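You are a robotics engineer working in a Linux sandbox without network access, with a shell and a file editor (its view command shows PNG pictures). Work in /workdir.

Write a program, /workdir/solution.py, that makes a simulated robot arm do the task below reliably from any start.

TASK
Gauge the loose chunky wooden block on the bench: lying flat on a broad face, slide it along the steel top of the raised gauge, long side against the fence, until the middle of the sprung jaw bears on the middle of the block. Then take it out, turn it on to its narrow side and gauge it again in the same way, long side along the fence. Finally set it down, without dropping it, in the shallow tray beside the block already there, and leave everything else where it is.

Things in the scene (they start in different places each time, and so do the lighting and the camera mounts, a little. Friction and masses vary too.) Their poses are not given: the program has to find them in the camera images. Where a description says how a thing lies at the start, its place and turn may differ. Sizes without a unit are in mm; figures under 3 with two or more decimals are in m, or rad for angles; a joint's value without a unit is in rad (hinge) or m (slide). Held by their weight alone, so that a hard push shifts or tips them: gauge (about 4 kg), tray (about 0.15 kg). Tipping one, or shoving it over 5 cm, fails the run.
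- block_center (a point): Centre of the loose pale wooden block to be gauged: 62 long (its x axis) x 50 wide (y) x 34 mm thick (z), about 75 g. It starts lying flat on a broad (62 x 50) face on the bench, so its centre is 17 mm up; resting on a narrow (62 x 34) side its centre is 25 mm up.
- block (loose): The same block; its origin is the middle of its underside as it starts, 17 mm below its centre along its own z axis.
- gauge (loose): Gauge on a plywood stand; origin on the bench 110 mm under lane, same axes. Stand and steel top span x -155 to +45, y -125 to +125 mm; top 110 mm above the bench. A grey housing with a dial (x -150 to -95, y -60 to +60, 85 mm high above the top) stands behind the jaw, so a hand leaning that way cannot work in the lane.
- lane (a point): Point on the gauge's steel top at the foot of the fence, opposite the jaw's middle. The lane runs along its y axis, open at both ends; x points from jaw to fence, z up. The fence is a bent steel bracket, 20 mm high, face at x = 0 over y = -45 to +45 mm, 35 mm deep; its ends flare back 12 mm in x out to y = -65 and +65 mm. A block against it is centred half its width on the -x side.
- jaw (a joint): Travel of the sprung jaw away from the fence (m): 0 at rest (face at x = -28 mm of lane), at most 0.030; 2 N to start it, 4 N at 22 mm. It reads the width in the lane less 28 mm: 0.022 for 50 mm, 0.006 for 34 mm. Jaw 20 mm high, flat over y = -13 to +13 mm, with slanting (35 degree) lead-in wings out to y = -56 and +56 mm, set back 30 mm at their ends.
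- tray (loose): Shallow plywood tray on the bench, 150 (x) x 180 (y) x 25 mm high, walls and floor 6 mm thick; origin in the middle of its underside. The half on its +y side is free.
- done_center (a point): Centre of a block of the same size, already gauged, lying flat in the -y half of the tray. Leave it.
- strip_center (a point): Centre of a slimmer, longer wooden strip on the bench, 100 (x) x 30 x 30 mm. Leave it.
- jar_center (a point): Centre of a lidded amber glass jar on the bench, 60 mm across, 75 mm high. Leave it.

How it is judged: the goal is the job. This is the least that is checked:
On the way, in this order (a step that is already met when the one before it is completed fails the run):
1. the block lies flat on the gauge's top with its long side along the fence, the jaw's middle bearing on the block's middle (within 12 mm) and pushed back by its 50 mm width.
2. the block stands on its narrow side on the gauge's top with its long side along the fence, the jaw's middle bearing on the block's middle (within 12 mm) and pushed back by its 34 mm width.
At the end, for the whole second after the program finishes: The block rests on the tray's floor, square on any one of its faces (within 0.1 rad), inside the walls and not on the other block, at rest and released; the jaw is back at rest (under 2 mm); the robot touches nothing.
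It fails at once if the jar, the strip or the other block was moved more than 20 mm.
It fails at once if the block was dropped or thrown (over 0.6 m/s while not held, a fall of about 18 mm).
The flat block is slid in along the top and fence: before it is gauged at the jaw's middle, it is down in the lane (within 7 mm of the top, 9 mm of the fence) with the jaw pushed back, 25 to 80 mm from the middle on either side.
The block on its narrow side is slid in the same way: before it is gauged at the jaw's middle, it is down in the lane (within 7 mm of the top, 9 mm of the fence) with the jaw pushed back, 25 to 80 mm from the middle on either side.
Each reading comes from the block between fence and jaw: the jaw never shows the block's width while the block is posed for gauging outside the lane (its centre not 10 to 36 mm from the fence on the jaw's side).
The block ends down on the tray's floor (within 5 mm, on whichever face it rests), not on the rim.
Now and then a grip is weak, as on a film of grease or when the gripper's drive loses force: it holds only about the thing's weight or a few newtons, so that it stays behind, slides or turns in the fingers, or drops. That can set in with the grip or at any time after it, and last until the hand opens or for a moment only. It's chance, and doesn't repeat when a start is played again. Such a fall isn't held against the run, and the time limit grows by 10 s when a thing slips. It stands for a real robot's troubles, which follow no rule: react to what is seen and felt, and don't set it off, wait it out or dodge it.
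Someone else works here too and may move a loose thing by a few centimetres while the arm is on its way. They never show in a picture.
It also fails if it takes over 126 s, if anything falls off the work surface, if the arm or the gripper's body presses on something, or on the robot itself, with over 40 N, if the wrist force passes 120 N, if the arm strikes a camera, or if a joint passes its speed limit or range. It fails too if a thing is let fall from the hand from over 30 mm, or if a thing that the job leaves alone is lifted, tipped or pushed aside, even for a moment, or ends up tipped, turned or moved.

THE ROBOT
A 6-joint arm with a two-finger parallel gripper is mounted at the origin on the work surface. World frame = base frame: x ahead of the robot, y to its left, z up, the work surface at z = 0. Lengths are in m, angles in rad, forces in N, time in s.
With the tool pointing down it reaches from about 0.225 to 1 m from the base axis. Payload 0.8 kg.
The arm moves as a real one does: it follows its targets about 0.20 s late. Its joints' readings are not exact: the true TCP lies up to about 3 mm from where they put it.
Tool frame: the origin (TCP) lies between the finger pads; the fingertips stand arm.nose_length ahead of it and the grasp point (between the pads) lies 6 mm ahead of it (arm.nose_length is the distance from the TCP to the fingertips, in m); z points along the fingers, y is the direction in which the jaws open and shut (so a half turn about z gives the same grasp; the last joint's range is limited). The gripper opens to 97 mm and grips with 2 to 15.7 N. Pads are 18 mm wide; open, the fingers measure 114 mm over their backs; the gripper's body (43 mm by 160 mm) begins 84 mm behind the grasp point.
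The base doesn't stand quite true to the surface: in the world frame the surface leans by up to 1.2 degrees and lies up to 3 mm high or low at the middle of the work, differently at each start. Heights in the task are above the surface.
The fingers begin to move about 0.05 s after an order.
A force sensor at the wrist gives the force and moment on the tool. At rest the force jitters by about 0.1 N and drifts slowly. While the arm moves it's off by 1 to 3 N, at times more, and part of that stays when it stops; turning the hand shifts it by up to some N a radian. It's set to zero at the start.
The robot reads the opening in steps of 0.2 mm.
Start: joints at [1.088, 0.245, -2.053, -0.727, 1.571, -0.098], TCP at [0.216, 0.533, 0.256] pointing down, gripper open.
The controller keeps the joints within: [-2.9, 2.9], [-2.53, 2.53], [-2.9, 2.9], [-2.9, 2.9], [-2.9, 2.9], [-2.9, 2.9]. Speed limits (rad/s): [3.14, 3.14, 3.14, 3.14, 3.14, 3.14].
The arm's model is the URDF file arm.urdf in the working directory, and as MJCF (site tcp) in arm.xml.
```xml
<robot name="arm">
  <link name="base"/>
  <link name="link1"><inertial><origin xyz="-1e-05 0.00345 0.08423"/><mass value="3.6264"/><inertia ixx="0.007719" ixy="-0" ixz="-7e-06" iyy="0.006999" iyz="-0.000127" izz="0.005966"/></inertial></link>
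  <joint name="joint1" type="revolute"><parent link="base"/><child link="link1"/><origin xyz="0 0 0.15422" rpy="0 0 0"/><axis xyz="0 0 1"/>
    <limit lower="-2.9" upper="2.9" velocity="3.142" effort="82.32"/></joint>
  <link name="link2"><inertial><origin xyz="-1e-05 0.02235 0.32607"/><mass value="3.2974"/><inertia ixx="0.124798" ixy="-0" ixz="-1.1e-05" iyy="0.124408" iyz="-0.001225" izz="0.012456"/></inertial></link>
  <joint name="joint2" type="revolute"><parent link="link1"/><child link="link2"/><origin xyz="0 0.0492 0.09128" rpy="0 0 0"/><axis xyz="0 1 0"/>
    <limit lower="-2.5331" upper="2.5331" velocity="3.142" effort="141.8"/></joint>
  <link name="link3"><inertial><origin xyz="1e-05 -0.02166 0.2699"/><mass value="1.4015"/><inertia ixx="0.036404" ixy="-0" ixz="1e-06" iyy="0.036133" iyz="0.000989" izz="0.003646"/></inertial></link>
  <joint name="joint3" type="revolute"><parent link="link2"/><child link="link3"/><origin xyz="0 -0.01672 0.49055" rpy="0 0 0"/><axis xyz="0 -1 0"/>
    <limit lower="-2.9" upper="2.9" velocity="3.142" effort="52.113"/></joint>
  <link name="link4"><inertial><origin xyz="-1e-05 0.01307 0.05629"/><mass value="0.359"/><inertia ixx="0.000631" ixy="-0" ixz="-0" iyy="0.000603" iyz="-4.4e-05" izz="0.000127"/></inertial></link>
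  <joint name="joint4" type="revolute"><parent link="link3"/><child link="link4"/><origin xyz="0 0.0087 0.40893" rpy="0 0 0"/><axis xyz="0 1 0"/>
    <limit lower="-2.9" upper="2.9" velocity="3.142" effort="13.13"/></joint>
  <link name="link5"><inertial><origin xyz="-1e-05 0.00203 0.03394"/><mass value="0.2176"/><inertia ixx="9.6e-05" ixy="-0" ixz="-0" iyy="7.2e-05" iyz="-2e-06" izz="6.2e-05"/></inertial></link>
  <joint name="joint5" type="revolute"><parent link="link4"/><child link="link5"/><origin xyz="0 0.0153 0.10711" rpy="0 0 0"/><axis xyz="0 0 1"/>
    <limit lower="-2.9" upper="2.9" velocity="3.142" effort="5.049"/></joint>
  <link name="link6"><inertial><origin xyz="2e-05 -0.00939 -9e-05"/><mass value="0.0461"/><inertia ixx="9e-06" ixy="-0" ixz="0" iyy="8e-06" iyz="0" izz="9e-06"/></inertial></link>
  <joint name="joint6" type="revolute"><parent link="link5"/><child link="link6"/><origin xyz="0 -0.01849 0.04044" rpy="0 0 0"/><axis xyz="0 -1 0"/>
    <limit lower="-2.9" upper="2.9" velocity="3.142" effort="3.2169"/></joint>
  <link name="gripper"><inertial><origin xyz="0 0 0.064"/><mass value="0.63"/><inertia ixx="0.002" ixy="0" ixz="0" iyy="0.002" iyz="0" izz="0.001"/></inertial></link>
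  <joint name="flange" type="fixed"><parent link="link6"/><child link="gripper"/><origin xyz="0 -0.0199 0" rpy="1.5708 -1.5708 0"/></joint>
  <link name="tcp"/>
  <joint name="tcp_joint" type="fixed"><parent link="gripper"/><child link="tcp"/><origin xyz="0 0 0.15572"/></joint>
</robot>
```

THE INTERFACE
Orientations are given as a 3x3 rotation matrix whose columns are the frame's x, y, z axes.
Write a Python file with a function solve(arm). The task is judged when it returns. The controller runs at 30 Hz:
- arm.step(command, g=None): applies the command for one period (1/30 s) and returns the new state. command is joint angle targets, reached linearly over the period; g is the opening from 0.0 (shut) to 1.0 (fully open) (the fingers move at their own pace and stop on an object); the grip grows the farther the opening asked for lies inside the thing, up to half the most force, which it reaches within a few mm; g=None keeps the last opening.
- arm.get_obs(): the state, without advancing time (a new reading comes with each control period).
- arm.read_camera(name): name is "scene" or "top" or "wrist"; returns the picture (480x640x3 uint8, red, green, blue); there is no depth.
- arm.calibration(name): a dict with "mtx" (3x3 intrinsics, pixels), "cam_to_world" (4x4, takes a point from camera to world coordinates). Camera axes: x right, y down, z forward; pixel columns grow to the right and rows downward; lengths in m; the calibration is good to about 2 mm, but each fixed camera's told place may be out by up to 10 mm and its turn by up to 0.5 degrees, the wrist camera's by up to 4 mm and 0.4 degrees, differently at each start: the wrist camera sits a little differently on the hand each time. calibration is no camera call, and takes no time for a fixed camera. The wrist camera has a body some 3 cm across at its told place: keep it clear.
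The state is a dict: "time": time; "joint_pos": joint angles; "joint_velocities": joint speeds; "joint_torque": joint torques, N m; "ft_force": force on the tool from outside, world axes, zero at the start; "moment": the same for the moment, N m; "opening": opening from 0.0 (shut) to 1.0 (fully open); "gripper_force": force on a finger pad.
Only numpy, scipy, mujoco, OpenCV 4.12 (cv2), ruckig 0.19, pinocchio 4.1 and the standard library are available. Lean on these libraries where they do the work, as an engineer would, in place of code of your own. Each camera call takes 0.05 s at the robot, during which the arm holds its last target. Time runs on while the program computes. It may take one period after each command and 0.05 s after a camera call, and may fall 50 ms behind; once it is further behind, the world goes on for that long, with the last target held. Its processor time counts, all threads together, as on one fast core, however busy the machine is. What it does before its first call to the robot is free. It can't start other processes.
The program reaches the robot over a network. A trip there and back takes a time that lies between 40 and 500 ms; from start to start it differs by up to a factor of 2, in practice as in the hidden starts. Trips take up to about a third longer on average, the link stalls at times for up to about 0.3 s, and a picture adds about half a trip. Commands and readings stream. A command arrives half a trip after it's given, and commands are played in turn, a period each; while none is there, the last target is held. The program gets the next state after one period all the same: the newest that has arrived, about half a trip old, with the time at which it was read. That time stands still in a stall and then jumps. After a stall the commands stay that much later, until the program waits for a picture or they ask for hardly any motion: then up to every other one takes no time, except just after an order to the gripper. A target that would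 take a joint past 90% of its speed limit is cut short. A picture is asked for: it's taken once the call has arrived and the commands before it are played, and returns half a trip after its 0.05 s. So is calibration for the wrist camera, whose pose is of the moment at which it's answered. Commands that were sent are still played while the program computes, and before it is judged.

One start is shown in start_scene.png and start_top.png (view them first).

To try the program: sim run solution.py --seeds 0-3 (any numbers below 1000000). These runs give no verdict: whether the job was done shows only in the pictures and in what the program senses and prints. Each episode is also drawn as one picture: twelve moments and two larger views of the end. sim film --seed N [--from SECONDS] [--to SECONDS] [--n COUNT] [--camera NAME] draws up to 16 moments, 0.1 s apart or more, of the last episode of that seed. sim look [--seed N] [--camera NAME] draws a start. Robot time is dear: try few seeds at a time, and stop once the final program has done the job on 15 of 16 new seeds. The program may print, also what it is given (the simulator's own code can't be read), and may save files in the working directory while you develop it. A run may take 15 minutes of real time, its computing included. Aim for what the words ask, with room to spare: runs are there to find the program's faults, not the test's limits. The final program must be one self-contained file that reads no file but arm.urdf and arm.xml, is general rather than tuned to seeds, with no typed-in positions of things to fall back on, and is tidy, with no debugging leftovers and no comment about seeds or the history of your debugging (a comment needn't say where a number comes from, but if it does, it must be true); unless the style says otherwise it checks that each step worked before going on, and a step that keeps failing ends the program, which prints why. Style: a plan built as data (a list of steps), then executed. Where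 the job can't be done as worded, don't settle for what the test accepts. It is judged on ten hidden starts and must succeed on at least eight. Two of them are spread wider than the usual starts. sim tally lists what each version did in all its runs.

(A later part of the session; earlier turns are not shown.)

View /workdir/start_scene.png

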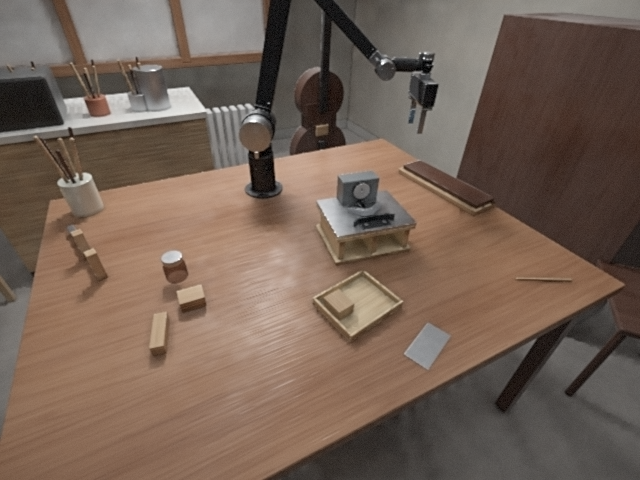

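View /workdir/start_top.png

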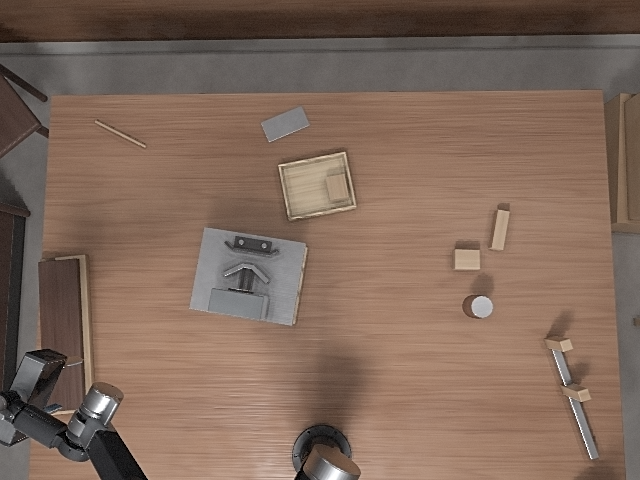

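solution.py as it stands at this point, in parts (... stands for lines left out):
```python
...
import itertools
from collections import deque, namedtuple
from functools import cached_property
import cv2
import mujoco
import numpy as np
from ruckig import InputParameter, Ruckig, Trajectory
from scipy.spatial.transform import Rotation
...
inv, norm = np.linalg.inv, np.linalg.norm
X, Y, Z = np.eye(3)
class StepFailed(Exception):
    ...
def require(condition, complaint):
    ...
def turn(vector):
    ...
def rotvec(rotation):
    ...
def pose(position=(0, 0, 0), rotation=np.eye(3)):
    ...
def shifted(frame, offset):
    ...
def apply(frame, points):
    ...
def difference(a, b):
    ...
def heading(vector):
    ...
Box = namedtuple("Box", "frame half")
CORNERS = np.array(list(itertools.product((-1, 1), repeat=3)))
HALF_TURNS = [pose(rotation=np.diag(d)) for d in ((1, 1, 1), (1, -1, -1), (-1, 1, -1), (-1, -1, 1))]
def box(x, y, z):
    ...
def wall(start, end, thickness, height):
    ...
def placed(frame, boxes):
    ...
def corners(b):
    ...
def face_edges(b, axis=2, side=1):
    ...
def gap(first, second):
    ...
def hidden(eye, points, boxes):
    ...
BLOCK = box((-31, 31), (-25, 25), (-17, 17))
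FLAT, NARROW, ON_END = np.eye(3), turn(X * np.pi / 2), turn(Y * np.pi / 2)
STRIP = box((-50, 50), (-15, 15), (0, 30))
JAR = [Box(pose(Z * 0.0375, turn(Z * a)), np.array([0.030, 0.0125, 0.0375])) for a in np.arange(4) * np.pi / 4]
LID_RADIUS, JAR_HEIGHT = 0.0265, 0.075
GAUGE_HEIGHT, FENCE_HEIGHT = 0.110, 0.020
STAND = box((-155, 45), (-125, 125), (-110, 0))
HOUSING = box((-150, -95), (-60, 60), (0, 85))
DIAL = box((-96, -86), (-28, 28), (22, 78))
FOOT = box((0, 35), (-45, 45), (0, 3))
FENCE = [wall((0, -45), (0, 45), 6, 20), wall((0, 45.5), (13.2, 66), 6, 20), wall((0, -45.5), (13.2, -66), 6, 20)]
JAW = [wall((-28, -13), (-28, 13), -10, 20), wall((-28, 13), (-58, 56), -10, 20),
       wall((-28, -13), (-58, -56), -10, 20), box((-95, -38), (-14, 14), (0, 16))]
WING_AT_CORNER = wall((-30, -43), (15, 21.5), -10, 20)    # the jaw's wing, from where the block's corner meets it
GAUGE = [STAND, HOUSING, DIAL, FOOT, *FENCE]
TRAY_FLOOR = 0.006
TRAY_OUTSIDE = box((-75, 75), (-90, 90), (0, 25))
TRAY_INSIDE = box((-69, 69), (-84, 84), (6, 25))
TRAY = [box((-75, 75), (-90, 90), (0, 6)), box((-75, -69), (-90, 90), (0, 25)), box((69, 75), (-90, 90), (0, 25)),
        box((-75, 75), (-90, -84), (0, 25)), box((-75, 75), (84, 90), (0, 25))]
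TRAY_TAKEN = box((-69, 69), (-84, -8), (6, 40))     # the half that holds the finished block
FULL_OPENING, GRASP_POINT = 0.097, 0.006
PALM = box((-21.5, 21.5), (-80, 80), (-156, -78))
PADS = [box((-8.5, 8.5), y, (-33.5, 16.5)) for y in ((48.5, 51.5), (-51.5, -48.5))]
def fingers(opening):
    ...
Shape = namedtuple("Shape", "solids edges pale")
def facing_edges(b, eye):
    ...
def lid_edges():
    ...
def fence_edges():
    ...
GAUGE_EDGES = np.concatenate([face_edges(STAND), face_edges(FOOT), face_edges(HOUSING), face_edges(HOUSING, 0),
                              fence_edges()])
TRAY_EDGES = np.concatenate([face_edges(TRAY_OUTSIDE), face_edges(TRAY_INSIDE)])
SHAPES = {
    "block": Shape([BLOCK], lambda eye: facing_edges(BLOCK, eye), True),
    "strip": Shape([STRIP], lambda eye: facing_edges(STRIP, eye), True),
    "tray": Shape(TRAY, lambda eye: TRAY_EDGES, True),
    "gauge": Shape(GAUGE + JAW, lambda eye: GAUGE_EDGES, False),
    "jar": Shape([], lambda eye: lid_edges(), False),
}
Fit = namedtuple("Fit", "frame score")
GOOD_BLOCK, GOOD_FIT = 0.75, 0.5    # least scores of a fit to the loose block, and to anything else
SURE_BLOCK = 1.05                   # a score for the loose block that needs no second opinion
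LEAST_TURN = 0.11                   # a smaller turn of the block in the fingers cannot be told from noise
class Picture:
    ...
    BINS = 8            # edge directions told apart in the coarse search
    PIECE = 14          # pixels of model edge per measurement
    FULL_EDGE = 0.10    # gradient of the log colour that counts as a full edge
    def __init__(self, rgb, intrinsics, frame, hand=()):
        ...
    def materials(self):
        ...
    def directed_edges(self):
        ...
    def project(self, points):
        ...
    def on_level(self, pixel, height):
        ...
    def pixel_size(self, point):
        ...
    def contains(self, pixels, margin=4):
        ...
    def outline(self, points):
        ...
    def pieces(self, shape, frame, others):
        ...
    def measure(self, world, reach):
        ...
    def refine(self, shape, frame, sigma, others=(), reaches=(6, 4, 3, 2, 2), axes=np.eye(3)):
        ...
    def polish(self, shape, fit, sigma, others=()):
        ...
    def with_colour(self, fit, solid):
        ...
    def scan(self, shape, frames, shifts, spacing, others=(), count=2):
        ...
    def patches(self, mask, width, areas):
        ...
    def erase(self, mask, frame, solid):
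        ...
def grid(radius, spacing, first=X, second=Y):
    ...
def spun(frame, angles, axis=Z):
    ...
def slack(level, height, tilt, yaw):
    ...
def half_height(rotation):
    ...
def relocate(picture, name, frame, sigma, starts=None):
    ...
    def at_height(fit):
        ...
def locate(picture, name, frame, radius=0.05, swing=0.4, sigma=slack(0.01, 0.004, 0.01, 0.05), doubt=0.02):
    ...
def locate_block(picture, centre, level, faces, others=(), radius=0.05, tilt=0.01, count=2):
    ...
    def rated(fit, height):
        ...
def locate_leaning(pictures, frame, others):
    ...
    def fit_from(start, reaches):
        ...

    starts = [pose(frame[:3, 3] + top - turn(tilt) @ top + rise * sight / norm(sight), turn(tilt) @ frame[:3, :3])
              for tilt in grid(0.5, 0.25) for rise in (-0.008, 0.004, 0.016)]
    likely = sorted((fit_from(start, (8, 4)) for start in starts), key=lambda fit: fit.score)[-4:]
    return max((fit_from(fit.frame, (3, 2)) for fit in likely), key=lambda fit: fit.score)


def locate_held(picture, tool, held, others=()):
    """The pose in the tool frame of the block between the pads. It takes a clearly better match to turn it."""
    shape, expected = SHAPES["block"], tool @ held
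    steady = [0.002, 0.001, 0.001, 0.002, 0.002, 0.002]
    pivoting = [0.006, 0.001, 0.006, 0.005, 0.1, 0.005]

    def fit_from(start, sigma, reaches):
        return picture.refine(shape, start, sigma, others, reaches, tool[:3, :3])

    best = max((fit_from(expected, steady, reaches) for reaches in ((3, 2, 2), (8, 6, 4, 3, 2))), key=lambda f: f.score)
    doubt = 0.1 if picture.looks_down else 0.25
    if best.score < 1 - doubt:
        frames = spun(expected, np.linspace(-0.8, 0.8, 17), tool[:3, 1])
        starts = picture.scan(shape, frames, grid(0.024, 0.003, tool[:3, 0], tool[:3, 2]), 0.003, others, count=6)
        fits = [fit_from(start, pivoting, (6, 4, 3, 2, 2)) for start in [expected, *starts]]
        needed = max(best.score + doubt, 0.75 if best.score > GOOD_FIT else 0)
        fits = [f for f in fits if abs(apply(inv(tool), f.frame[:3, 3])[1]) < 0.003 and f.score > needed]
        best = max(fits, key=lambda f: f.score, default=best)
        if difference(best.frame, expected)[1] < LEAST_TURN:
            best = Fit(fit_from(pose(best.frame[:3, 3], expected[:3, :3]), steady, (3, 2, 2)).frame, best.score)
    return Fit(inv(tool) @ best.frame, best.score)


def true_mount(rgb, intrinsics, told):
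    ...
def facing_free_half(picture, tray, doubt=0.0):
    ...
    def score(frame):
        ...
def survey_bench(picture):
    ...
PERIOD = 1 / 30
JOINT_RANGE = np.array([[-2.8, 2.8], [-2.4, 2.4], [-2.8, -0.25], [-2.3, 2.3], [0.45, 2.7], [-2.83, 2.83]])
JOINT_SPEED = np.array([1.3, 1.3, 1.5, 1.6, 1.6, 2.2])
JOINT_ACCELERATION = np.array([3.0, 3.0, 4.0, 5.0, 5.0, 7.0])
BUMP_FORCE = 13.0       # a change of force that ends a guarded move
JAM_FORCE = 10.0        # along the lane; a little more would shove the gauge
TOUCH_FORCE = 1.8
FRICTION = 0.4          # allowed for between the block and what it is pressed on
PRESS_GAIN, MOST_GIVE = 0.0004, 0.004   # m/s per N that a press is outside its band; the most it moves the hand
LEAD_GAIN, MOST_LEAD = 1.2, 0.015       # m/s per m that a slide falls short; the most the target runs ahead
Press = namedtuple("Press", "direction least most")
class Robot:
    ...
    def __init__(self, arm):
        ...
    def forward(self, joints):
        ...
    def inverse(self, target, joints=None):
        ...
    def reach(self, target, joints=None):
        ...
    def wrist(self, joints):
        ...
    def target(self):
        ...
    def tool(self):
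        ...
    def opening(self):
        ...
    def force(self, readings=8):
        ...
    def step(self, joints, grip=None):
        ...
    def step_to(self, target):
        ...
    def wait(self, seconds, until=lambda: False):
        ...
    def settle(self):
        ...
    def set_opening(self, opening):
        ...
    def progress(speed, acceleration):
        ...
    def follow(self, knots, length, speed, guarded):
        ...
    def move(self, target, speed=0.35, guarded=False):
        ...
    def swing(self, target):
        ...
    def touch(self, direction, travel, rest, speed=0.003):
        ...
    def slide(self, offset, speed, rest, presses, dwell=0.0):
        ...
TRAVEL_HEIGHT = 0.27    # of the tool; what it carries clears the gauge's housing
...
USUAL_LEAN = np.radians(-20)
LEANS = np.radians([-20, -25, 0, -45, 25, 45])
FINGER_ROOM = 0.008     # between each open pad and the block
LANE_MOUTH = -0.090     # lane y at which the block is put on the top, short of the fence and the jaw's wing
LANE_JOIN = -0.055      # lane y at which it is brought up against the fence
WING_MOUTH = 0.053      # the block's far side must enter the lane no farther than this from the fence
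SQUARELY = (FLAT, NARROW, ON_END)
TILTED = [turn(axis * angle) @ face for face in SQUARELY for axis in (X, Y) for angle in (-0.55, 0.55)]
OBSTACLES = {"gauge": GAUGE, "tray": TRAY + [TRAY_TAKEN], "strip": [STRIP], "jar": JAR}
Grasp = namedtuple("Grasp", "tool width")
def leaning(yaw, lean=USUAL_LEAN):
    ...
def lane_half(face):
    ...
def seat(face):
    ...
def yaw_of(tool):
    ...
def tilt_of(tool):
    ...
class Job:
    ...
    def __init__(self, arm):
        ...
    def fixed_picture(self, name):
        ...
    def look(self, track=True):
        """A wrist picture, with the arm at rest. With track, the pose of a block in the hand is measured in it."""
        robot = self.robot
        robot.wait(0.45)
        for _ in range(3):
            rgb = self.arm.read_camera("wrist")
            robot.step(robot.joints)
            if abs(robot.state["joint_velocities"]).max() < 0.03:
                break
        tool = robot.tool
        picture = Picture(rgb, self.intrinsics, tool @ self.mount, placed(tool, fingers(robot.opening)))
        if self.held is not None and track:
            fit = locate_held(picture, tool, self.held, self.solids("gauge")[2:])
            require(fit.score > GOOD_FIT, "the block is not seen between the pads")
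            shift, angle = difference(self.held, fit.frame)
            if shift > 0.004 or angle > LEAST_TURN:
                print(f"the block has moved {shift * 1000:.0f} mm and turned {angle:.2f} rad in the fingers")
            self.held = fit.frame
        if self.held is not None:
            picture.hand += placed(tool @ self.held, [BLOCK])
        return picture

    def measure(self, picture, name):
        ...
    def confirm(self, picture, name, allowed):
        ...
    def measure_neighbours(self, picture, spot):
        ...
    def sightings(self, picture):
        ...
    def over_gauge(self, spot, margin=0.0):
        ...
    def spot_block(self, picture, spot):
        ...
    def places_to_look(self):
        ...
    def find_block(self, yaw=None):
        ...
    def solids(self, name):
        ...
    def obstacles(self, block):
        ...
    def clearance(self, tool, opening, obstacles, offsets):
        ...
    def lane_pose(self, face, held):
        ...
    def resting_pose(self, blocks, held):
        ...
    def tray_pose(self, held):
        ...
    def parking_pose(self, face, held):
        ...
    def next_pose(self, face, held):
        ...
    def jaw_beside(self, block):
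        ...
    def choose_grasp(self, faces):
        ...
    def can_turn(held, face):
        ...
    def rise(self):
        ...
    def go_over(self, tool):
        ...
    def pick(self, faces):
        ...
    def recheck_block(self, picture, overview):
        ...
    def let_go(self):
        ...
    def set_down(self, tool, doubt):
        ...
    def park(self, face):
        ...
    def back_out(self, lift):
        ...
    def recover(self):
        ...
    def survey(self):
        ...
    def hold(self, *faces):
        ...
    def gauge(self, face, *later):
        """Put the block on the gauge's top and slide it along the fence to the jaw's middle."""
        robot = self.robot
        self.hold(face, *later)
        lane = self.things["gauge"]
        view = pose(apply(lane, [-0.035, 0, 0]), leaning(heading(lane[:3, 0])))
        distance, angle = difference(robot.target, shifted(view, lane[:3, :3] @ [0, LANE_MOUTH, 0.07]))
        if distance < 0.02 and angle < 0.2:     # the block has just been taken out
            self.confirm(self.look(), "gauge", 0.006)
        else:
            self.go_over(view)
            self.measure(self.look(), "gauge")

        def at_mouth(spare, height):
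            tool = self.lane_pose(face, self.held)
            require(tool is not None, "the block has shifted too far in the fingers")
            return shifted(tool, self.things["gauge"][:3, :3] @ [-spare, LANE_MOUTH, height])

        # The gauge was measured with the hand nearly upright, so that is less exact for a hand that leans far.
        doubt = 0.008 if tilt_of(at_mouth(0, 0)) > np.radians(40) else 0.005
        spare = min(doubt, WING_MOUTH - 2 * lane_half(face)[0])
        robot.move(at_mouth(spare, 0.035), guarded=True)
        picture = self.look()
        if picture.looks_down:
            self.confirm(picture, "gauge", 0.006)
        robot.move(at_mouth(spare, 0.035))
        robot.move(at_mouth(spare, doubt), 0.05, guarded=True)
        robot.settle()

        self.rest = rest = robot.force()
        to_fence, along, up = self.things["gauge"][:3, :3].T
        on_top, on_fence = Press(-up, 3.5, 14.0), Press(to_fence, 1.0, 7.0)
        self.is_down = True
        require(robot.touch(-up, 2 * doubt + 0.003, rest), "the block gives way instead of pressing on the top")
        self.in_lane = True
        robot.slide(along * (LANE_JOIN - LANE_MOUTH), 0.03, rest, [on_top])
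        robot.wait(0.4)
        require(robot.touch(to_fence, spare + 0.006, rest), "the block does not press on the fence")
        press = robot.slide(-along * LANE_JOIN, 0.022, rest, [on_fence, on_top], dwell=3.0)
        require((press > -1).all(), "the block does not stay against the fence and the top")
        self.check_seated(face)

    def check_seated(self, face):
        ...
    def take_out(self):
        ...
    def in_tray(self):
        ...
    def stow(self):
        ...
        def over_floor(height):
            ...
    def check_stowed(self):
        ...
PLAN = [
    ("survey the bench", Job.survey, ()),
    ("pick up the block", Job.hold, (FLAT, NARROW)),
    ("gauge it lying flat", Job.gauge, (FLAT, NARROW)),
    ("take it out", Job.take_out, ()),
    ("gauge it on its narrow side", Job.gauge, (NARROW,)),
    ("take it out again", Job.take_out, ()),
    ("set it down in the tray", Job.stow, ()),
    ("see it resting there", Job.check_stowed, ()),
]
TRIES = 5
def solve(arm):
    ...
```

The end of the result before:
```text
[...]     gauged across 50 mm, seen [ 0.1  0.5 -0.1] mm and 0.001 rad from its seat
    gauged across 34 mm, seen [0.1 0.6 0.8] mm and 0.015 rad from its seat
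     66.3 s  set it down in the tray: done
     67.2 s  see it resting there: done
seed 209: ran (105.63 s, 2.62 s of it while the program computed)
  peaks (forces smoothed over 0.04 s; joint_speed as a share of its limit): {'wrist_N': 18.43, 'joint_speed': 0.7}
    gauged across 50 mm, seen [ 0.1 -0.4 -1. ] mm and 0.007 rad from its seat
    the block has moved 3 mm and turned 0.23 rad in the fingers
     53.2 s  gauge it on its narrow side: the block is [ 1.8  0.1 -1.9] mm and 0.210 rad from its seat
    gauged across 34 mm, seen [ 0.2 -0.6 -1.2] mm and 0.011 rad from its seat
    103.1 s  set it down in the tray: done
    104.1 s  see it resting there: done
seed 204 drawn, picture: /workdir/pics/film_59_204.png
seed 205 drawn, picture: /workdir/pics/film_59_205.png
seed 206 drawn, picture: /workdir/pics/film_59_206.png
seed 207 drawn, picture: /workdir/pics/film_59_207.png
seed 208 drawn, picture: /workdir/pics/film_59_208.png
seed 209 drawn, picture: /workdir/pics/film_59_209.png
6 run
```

```bash
cd /workdir && sim film --seed 209 --from 36 --to 66 --n 16 --camera wrist;  sim film --seed 208 --from 12 --to 54 --n 16 --camera wrist; grep -A16 "seed 209: ran" v2.txt
```

```text
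picture: /workdir/pics/part_1_209.png
picture: /workdir/pics/part_2_208.png
seed 209: ran (105.63 s, 2.62 s of it while the program computed)
  peaks (forces smoothed over 0.04 s; joint_speed as a share of its limit): {'wrist_N': 18.43, 'joint_speed': 0.7}
  printed:
      0.0 s  survey the bench: done
     10.2 s  pick up the block: done
    gauged across 50 mm, seen [ 0.1 -0.4 -1. ] mm and 0.007 rad from its seat
     30.1 s  gauge it lying flat: done
     33.3 s  take it out: done
    the block has moved 3 mm and turned 0.23 rad in the fingers
     53.2 s  gauge it on its narrow side: the block is [ 1.8  0.1 -1.9] mm and 0.210 rad from its seat
    gauged across 34 mm, seen [ 0.2 -0.6 -1.2] mm and 0.011 rad from its seat
     87.6 s  gauge it on its narrow side: done
     90.8 s  take it out again: done
    103.1 s  set it down in the tray: done
    104.1 s  see it resting there: done
seed 204 drawn, picture: /workdir/pics/film_59_204.png
seed 205 drawn, picture: /workdir/pics/film_59_205.png
```

View /workdir/pics/part_1_209.png

View /workdir/pics/part_2_208.png

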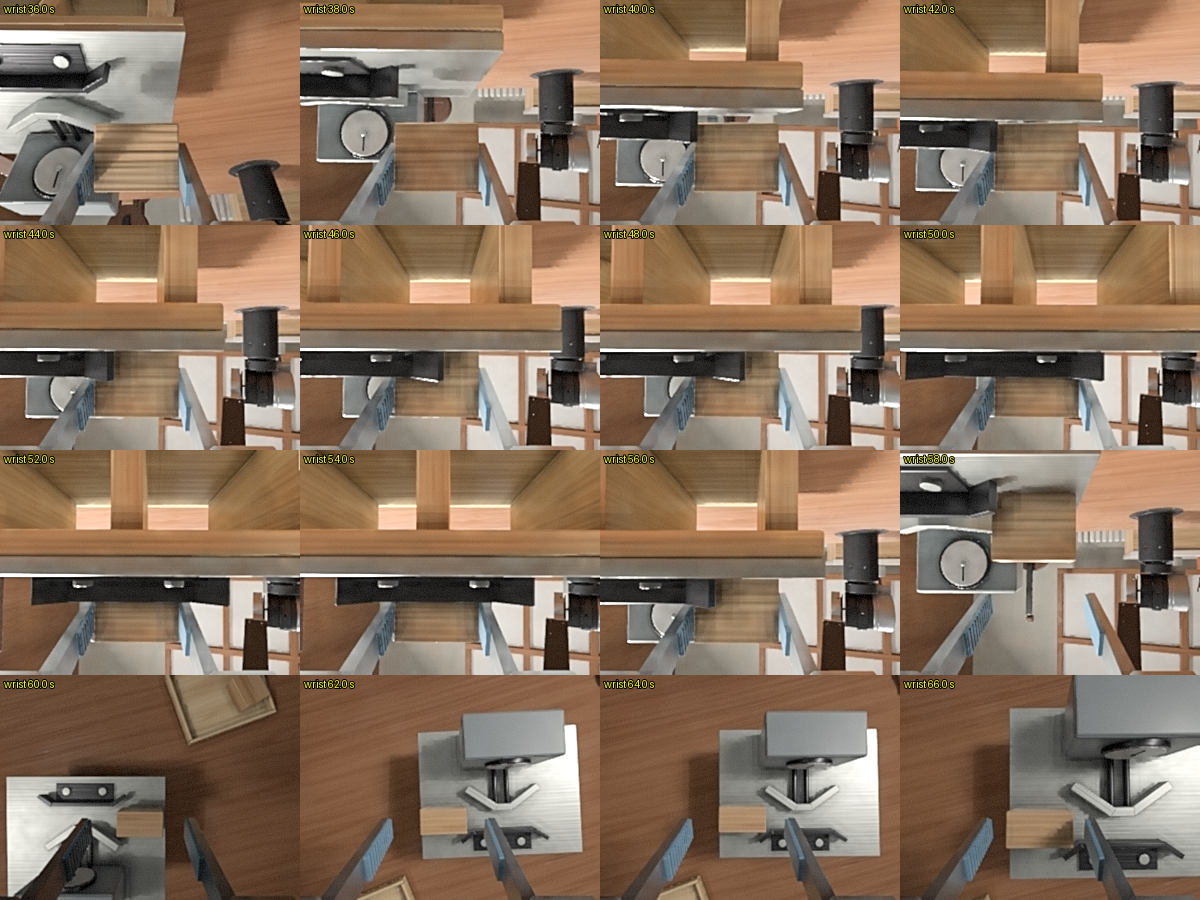

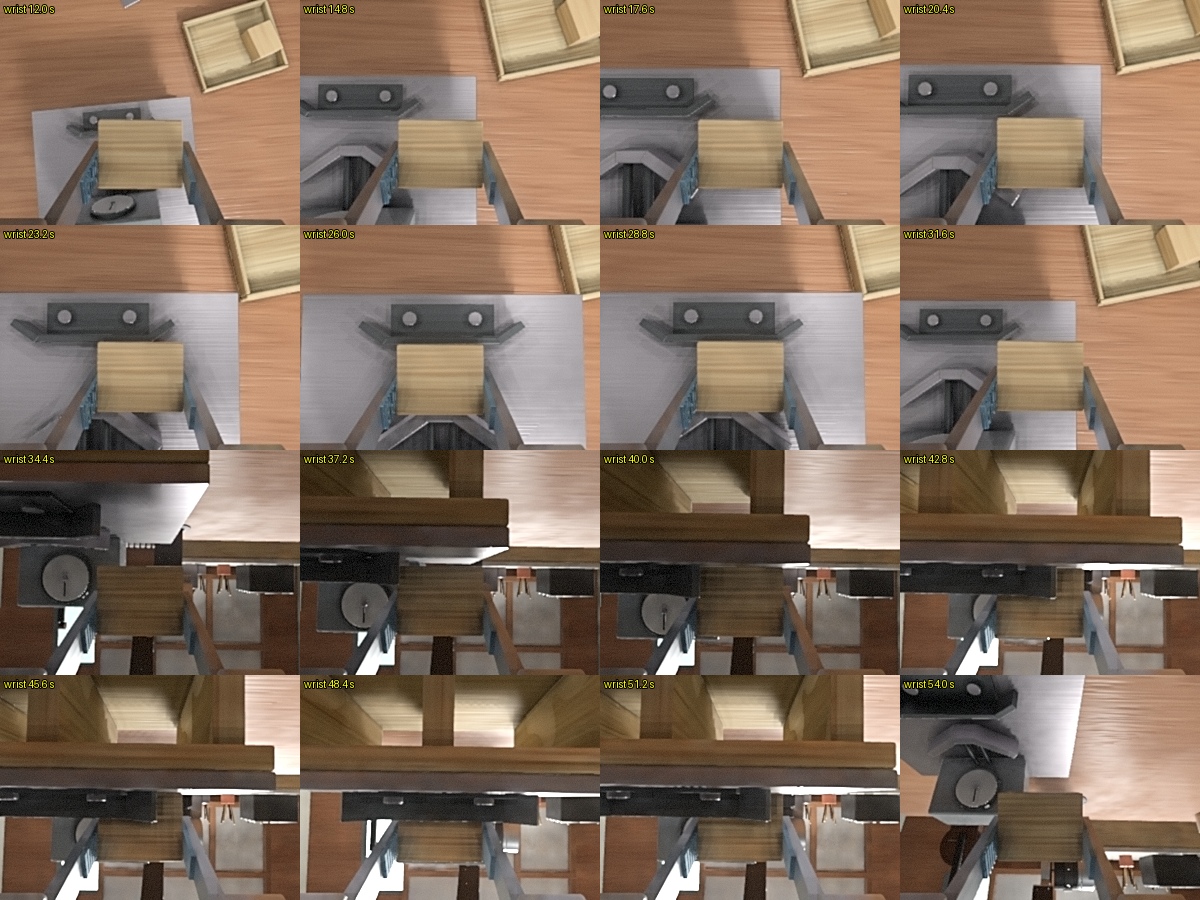

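```bash
cd /workdir && cat > t11.py <<'EOF'
import pickle,glob,os,numpy as np
for fn in sorted(glob.glob('d/run_*.pkl'),key=os.path.getmtime):
    L=pickle.load(open(fn,'rb'));o=[]
    for k,(a,b,c,h,t) in enumerate(L['pics']):
        if c[2,2]>-.6 and len(h)==3:
            o+=['%s %.2f'%(f[1][0],f[3]) for f in L['fits'] if f[0]==k]
    print(fn[6:12],o)
EOF
python t11.py
```

```text
470608 []
249886 ['b 0.86', 'g 0.47', 'b 0.88', 'g 0.73', 'b 0.93', 'g 0.50']
256672 ['b 0.90', 'g 0.63', 'b 0.94', 'g 0.64', 'b 0.89', 'g 0.58', 'b 0.88', 'g 0.53', 'b 0.94', 't 0.74']
156944 ['b 0.93', 'g 0.63', 'b 0.97', 'g 0.59']
073128 []
073876 []
163890 []
073582 []
369177 ['b 0.87', 'b 0.99', 'g 0.67']
388309 ['b 0.87', 'b 0.86', 'g 0.36']
975785 ['b 0.82', 'b 0.59', 'g 0.45']
775069 ['b 0.77', 'b 0.87', 'g 0.44']
750441 ['b 0.85', 'b 0.95', 'g 0.52']
861268 ['b 0.77', 'b 0.71', 'g 0.43']
795076 ['b 0.82', 'b 0.67', 'g 0.79']
831155 ['b 0.78', 'b 0.59', 'g 0.75']
795972 ['b 0.76', 'b 0.71', 'g 0.77']
832299 ['b 0.78', 'b 0.67', 'g 0.60']
049838 []
844804 []
672031 []
052559 ['b 0.87', 'b 0.93', 'g 0.74']
222983 ['b 0.88', 'b 0.80', 'g 0.79']
741276 ['b 0.66', 'b 0.92', 'g 0.64']
337228 ['b 0.78', 'b 0.59', 'g 0.70']
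459391 ['b 0.88', 'b 0.96', 'g 0.73']
512388 ['b 0.94', 'b 0.81', 'g 0.67']
504398 ['b 0.78', 'b 0.79', 'g 0.70']
447487 []
743393 ['b 0.78']
016528 ['b 0.86', 'b 0.71', 'g 0.84']
```

```bash
cd /workdir && cat > e.py <<'EOF'
exec(open('ed.py').read())
rep('''def locate_held(picture, tool, held, others=()):
    """The pose in the tool frame of the block between the pads. It takes a clearly better match to turn it."""''','''def locate_held(picture, tool, held, others, doubt):
    """The pose in the tool frame of the block between the pads. A turned fit must score better by doubt."""''')
rep('''    doubt = 0.1 if picture.looks_down else 0.25
''','')
rep('''            fit = locate_held(picture, tool, self.held, self.solids("gauge")[2:])
            require(fit.score > GOOD_FIT, "the block is not seen between the pads")
''','''            if picture.looks_down:
                doubt, least = 0.1, GOOD_FIT
            elif self.in_lane:      # the fence hides half of the block
                doubt, least = 0.45, GOOD_FIT - 0.15
            else:
                doubt, least = 0.25, GOOD_FIT
            fit = locate_held(picture, tool, self.held, self.solids("gauge")[2:], doubt)
            require(fit.score > least, "the block is not seen between the pads")
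''')
save()
EOF
python e.py; md5sum solution.py; F='printed\|survey\|pick up the block: done\|take it out\( again\)\?: done\|gauge it.*: done\|tray: done'; sim run solution.py --seeds 210-217 | tee v3.txt | grep -v "$F"
```

```text
4be01eb80d1be4fc90099171748e1807  solution.py
seed 210: ran (75.47 s, 1.65 s of it while the program computed)
  peaks (forces smoothed over 0.04 s; joint_speed as a share of its limit): {'wrist_N': 17.47, 'joint_speed': 0.67}; upsets: ['block was moved 23 mm at 6.5 s']
    gauged across 50 mm, seen [ 0.2 -0.5  0.1] mm and 0.004 rad from its seat
    gauged across 34 mm, seen [ 3.4 -2.3  0.8] mm and 0.014 rad from its seat
     73.9 s  see it resting there: done
seed 211: ran (70.21 s, 1.59 s of it while the program computed)
  peaks (forces smoothed over 0.04 s; joint_speed as a share of its limit): {'wrist_N': 16.08, 'joint_speed': 0.68}; upsets: ['block was moved 22 mm at 5.6 s']
    gauged across 50 mm, seen [ 0.3 -1.1 -0.2] mm and 0.009 rad from its seat
    gauged across 34 mm, seen [-0.3  0.6  0.1] mm and 0.010 rad from its seat
     68.7 s  see it resting there: done
seed 212: ran (75.55 s, 1.69 s of it while the program computed)
  peaks (forces smoothed over 0.04 s; joint_speed as a share of its limit): {'wrist_N': 17.89, 'joint_speed': 0.68}
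    gauged across 50 mm, seen [ 0.3 -1.1 -0. ] mm and 0.003 rad from its seat
    the block has moved 5 mm and turned 0.00 rad in the fingers
    gauged across 34 mm, seen [-1.8  0.9  4. ] mm and 0.019 rad from its seat
     73.9 s  see it resting there: done
seed 213: ran (70.08 s, 1.44 s of it while the program computed)
  peaks (forces smoothed over 0.04 s; joint_speed as a share of its limit): {'wrist_N': 16.48, 'joint_speed': 0.7}
    gauged across 50 mm, seen [-0.1  0.4 -0.8] mm and 0.010 rad from its seat
    gauged across 34 mm, seen [-1.7  1.7  1.2] mm and 0.034 rad from its seat
     68.5 s  see it resting there: done
seed 214: ran (71.56 s, 1.68 s of it while the program computed)
  peaks (forces smoothed over 0.04 s; joint_speed as a share of its limit): {'wrist_N': 16.0, 'joint_speed': 0.67}; upsets: ['block was moved 24 mm at 5.1 s']
    gauged across 50 mm, seen [ 0.1 -2.2 -0.1] mm and 0.005 rad from its seat
    gauged across 34 mm, seen [-0.6 -1.4  0.1] mm and 0.016 rad from its seat
     70.1 s  see it resting there: done
seed 215: ran (72.63 s, 1.63 s of it while the program computed)
  peaks (forces smoothed over 0.04 s; joint_speed as a share of its limit): {'wrist_N': 16.66, 'joint_speed': 0.69}; upsets: ['block was moved 25 mm at 3.8 s']
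    gauged across 50 mm, seen [ 0.1 -0.8 -0.3] mm and 0.004 rad from its seat
    gauged across 34 mm, seen [ 3.4 -1.5  0. ] mm and 0.014 rad from its seat
     71.0 s  see it resting there: done
seed 216: ran (74.78 s, 1.5 s of it while the program computed)
  peaks (forces smoothed over 0.04 s; joint_speed as a share of its limit): {'wrist_N': 14.77, 'joint_speed': 0.68}; upsets: ['block was moved 17 mm at 4.0 s']
    gauged across 50 mm, seen [0.4 0.8 0.5] mm and 0.019 rad from its seat
    gauged across 34 mm, seen [-0.4  0.6 -0.2] mm and 0.022 rad from its seat
    the block has moved 3 mm and turned 0.11 rad in the fingers
     73.1 s  see it resting there: done
seed 217: ran (73.76 s, 1.57 s of it while the program computed)
  peaks (forces smoothed over 0.04 s; joint_speed as a share of its limit): {'wrist_N': 16.11, 'joint_speed': 0.68}
    gauged across 50 mm, seen [-0.1  0.3 -0.7] mm and 0.006 rad from its seat
    gauged across 34 mm, seen [-0.2  0.8 -0.2] mm and 0.009 rad from its seat
     72.2 s  see it resting there: done
seed 210 drawn, picture: /workdir/pics/film_67_210.png
seed 211 drawn, picture: /workdir/pics/film_67_211.png
seed 212 drawn, picture: /workdir/pics/film_67_212.png
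seed 213 drawn, picture: /workdir/pics/film_67_213.png
seed 214 drawn, picture: /workdir/pics/film_67_214.png
seed 215 drawn, picture: /workdir/pics/film_67_215.png
seed 216 drawn, picture: /workdir/pics/film_67_216.png
seed 217 drawn, picture: /workdir/pics/film_67_217.png
8 run
```

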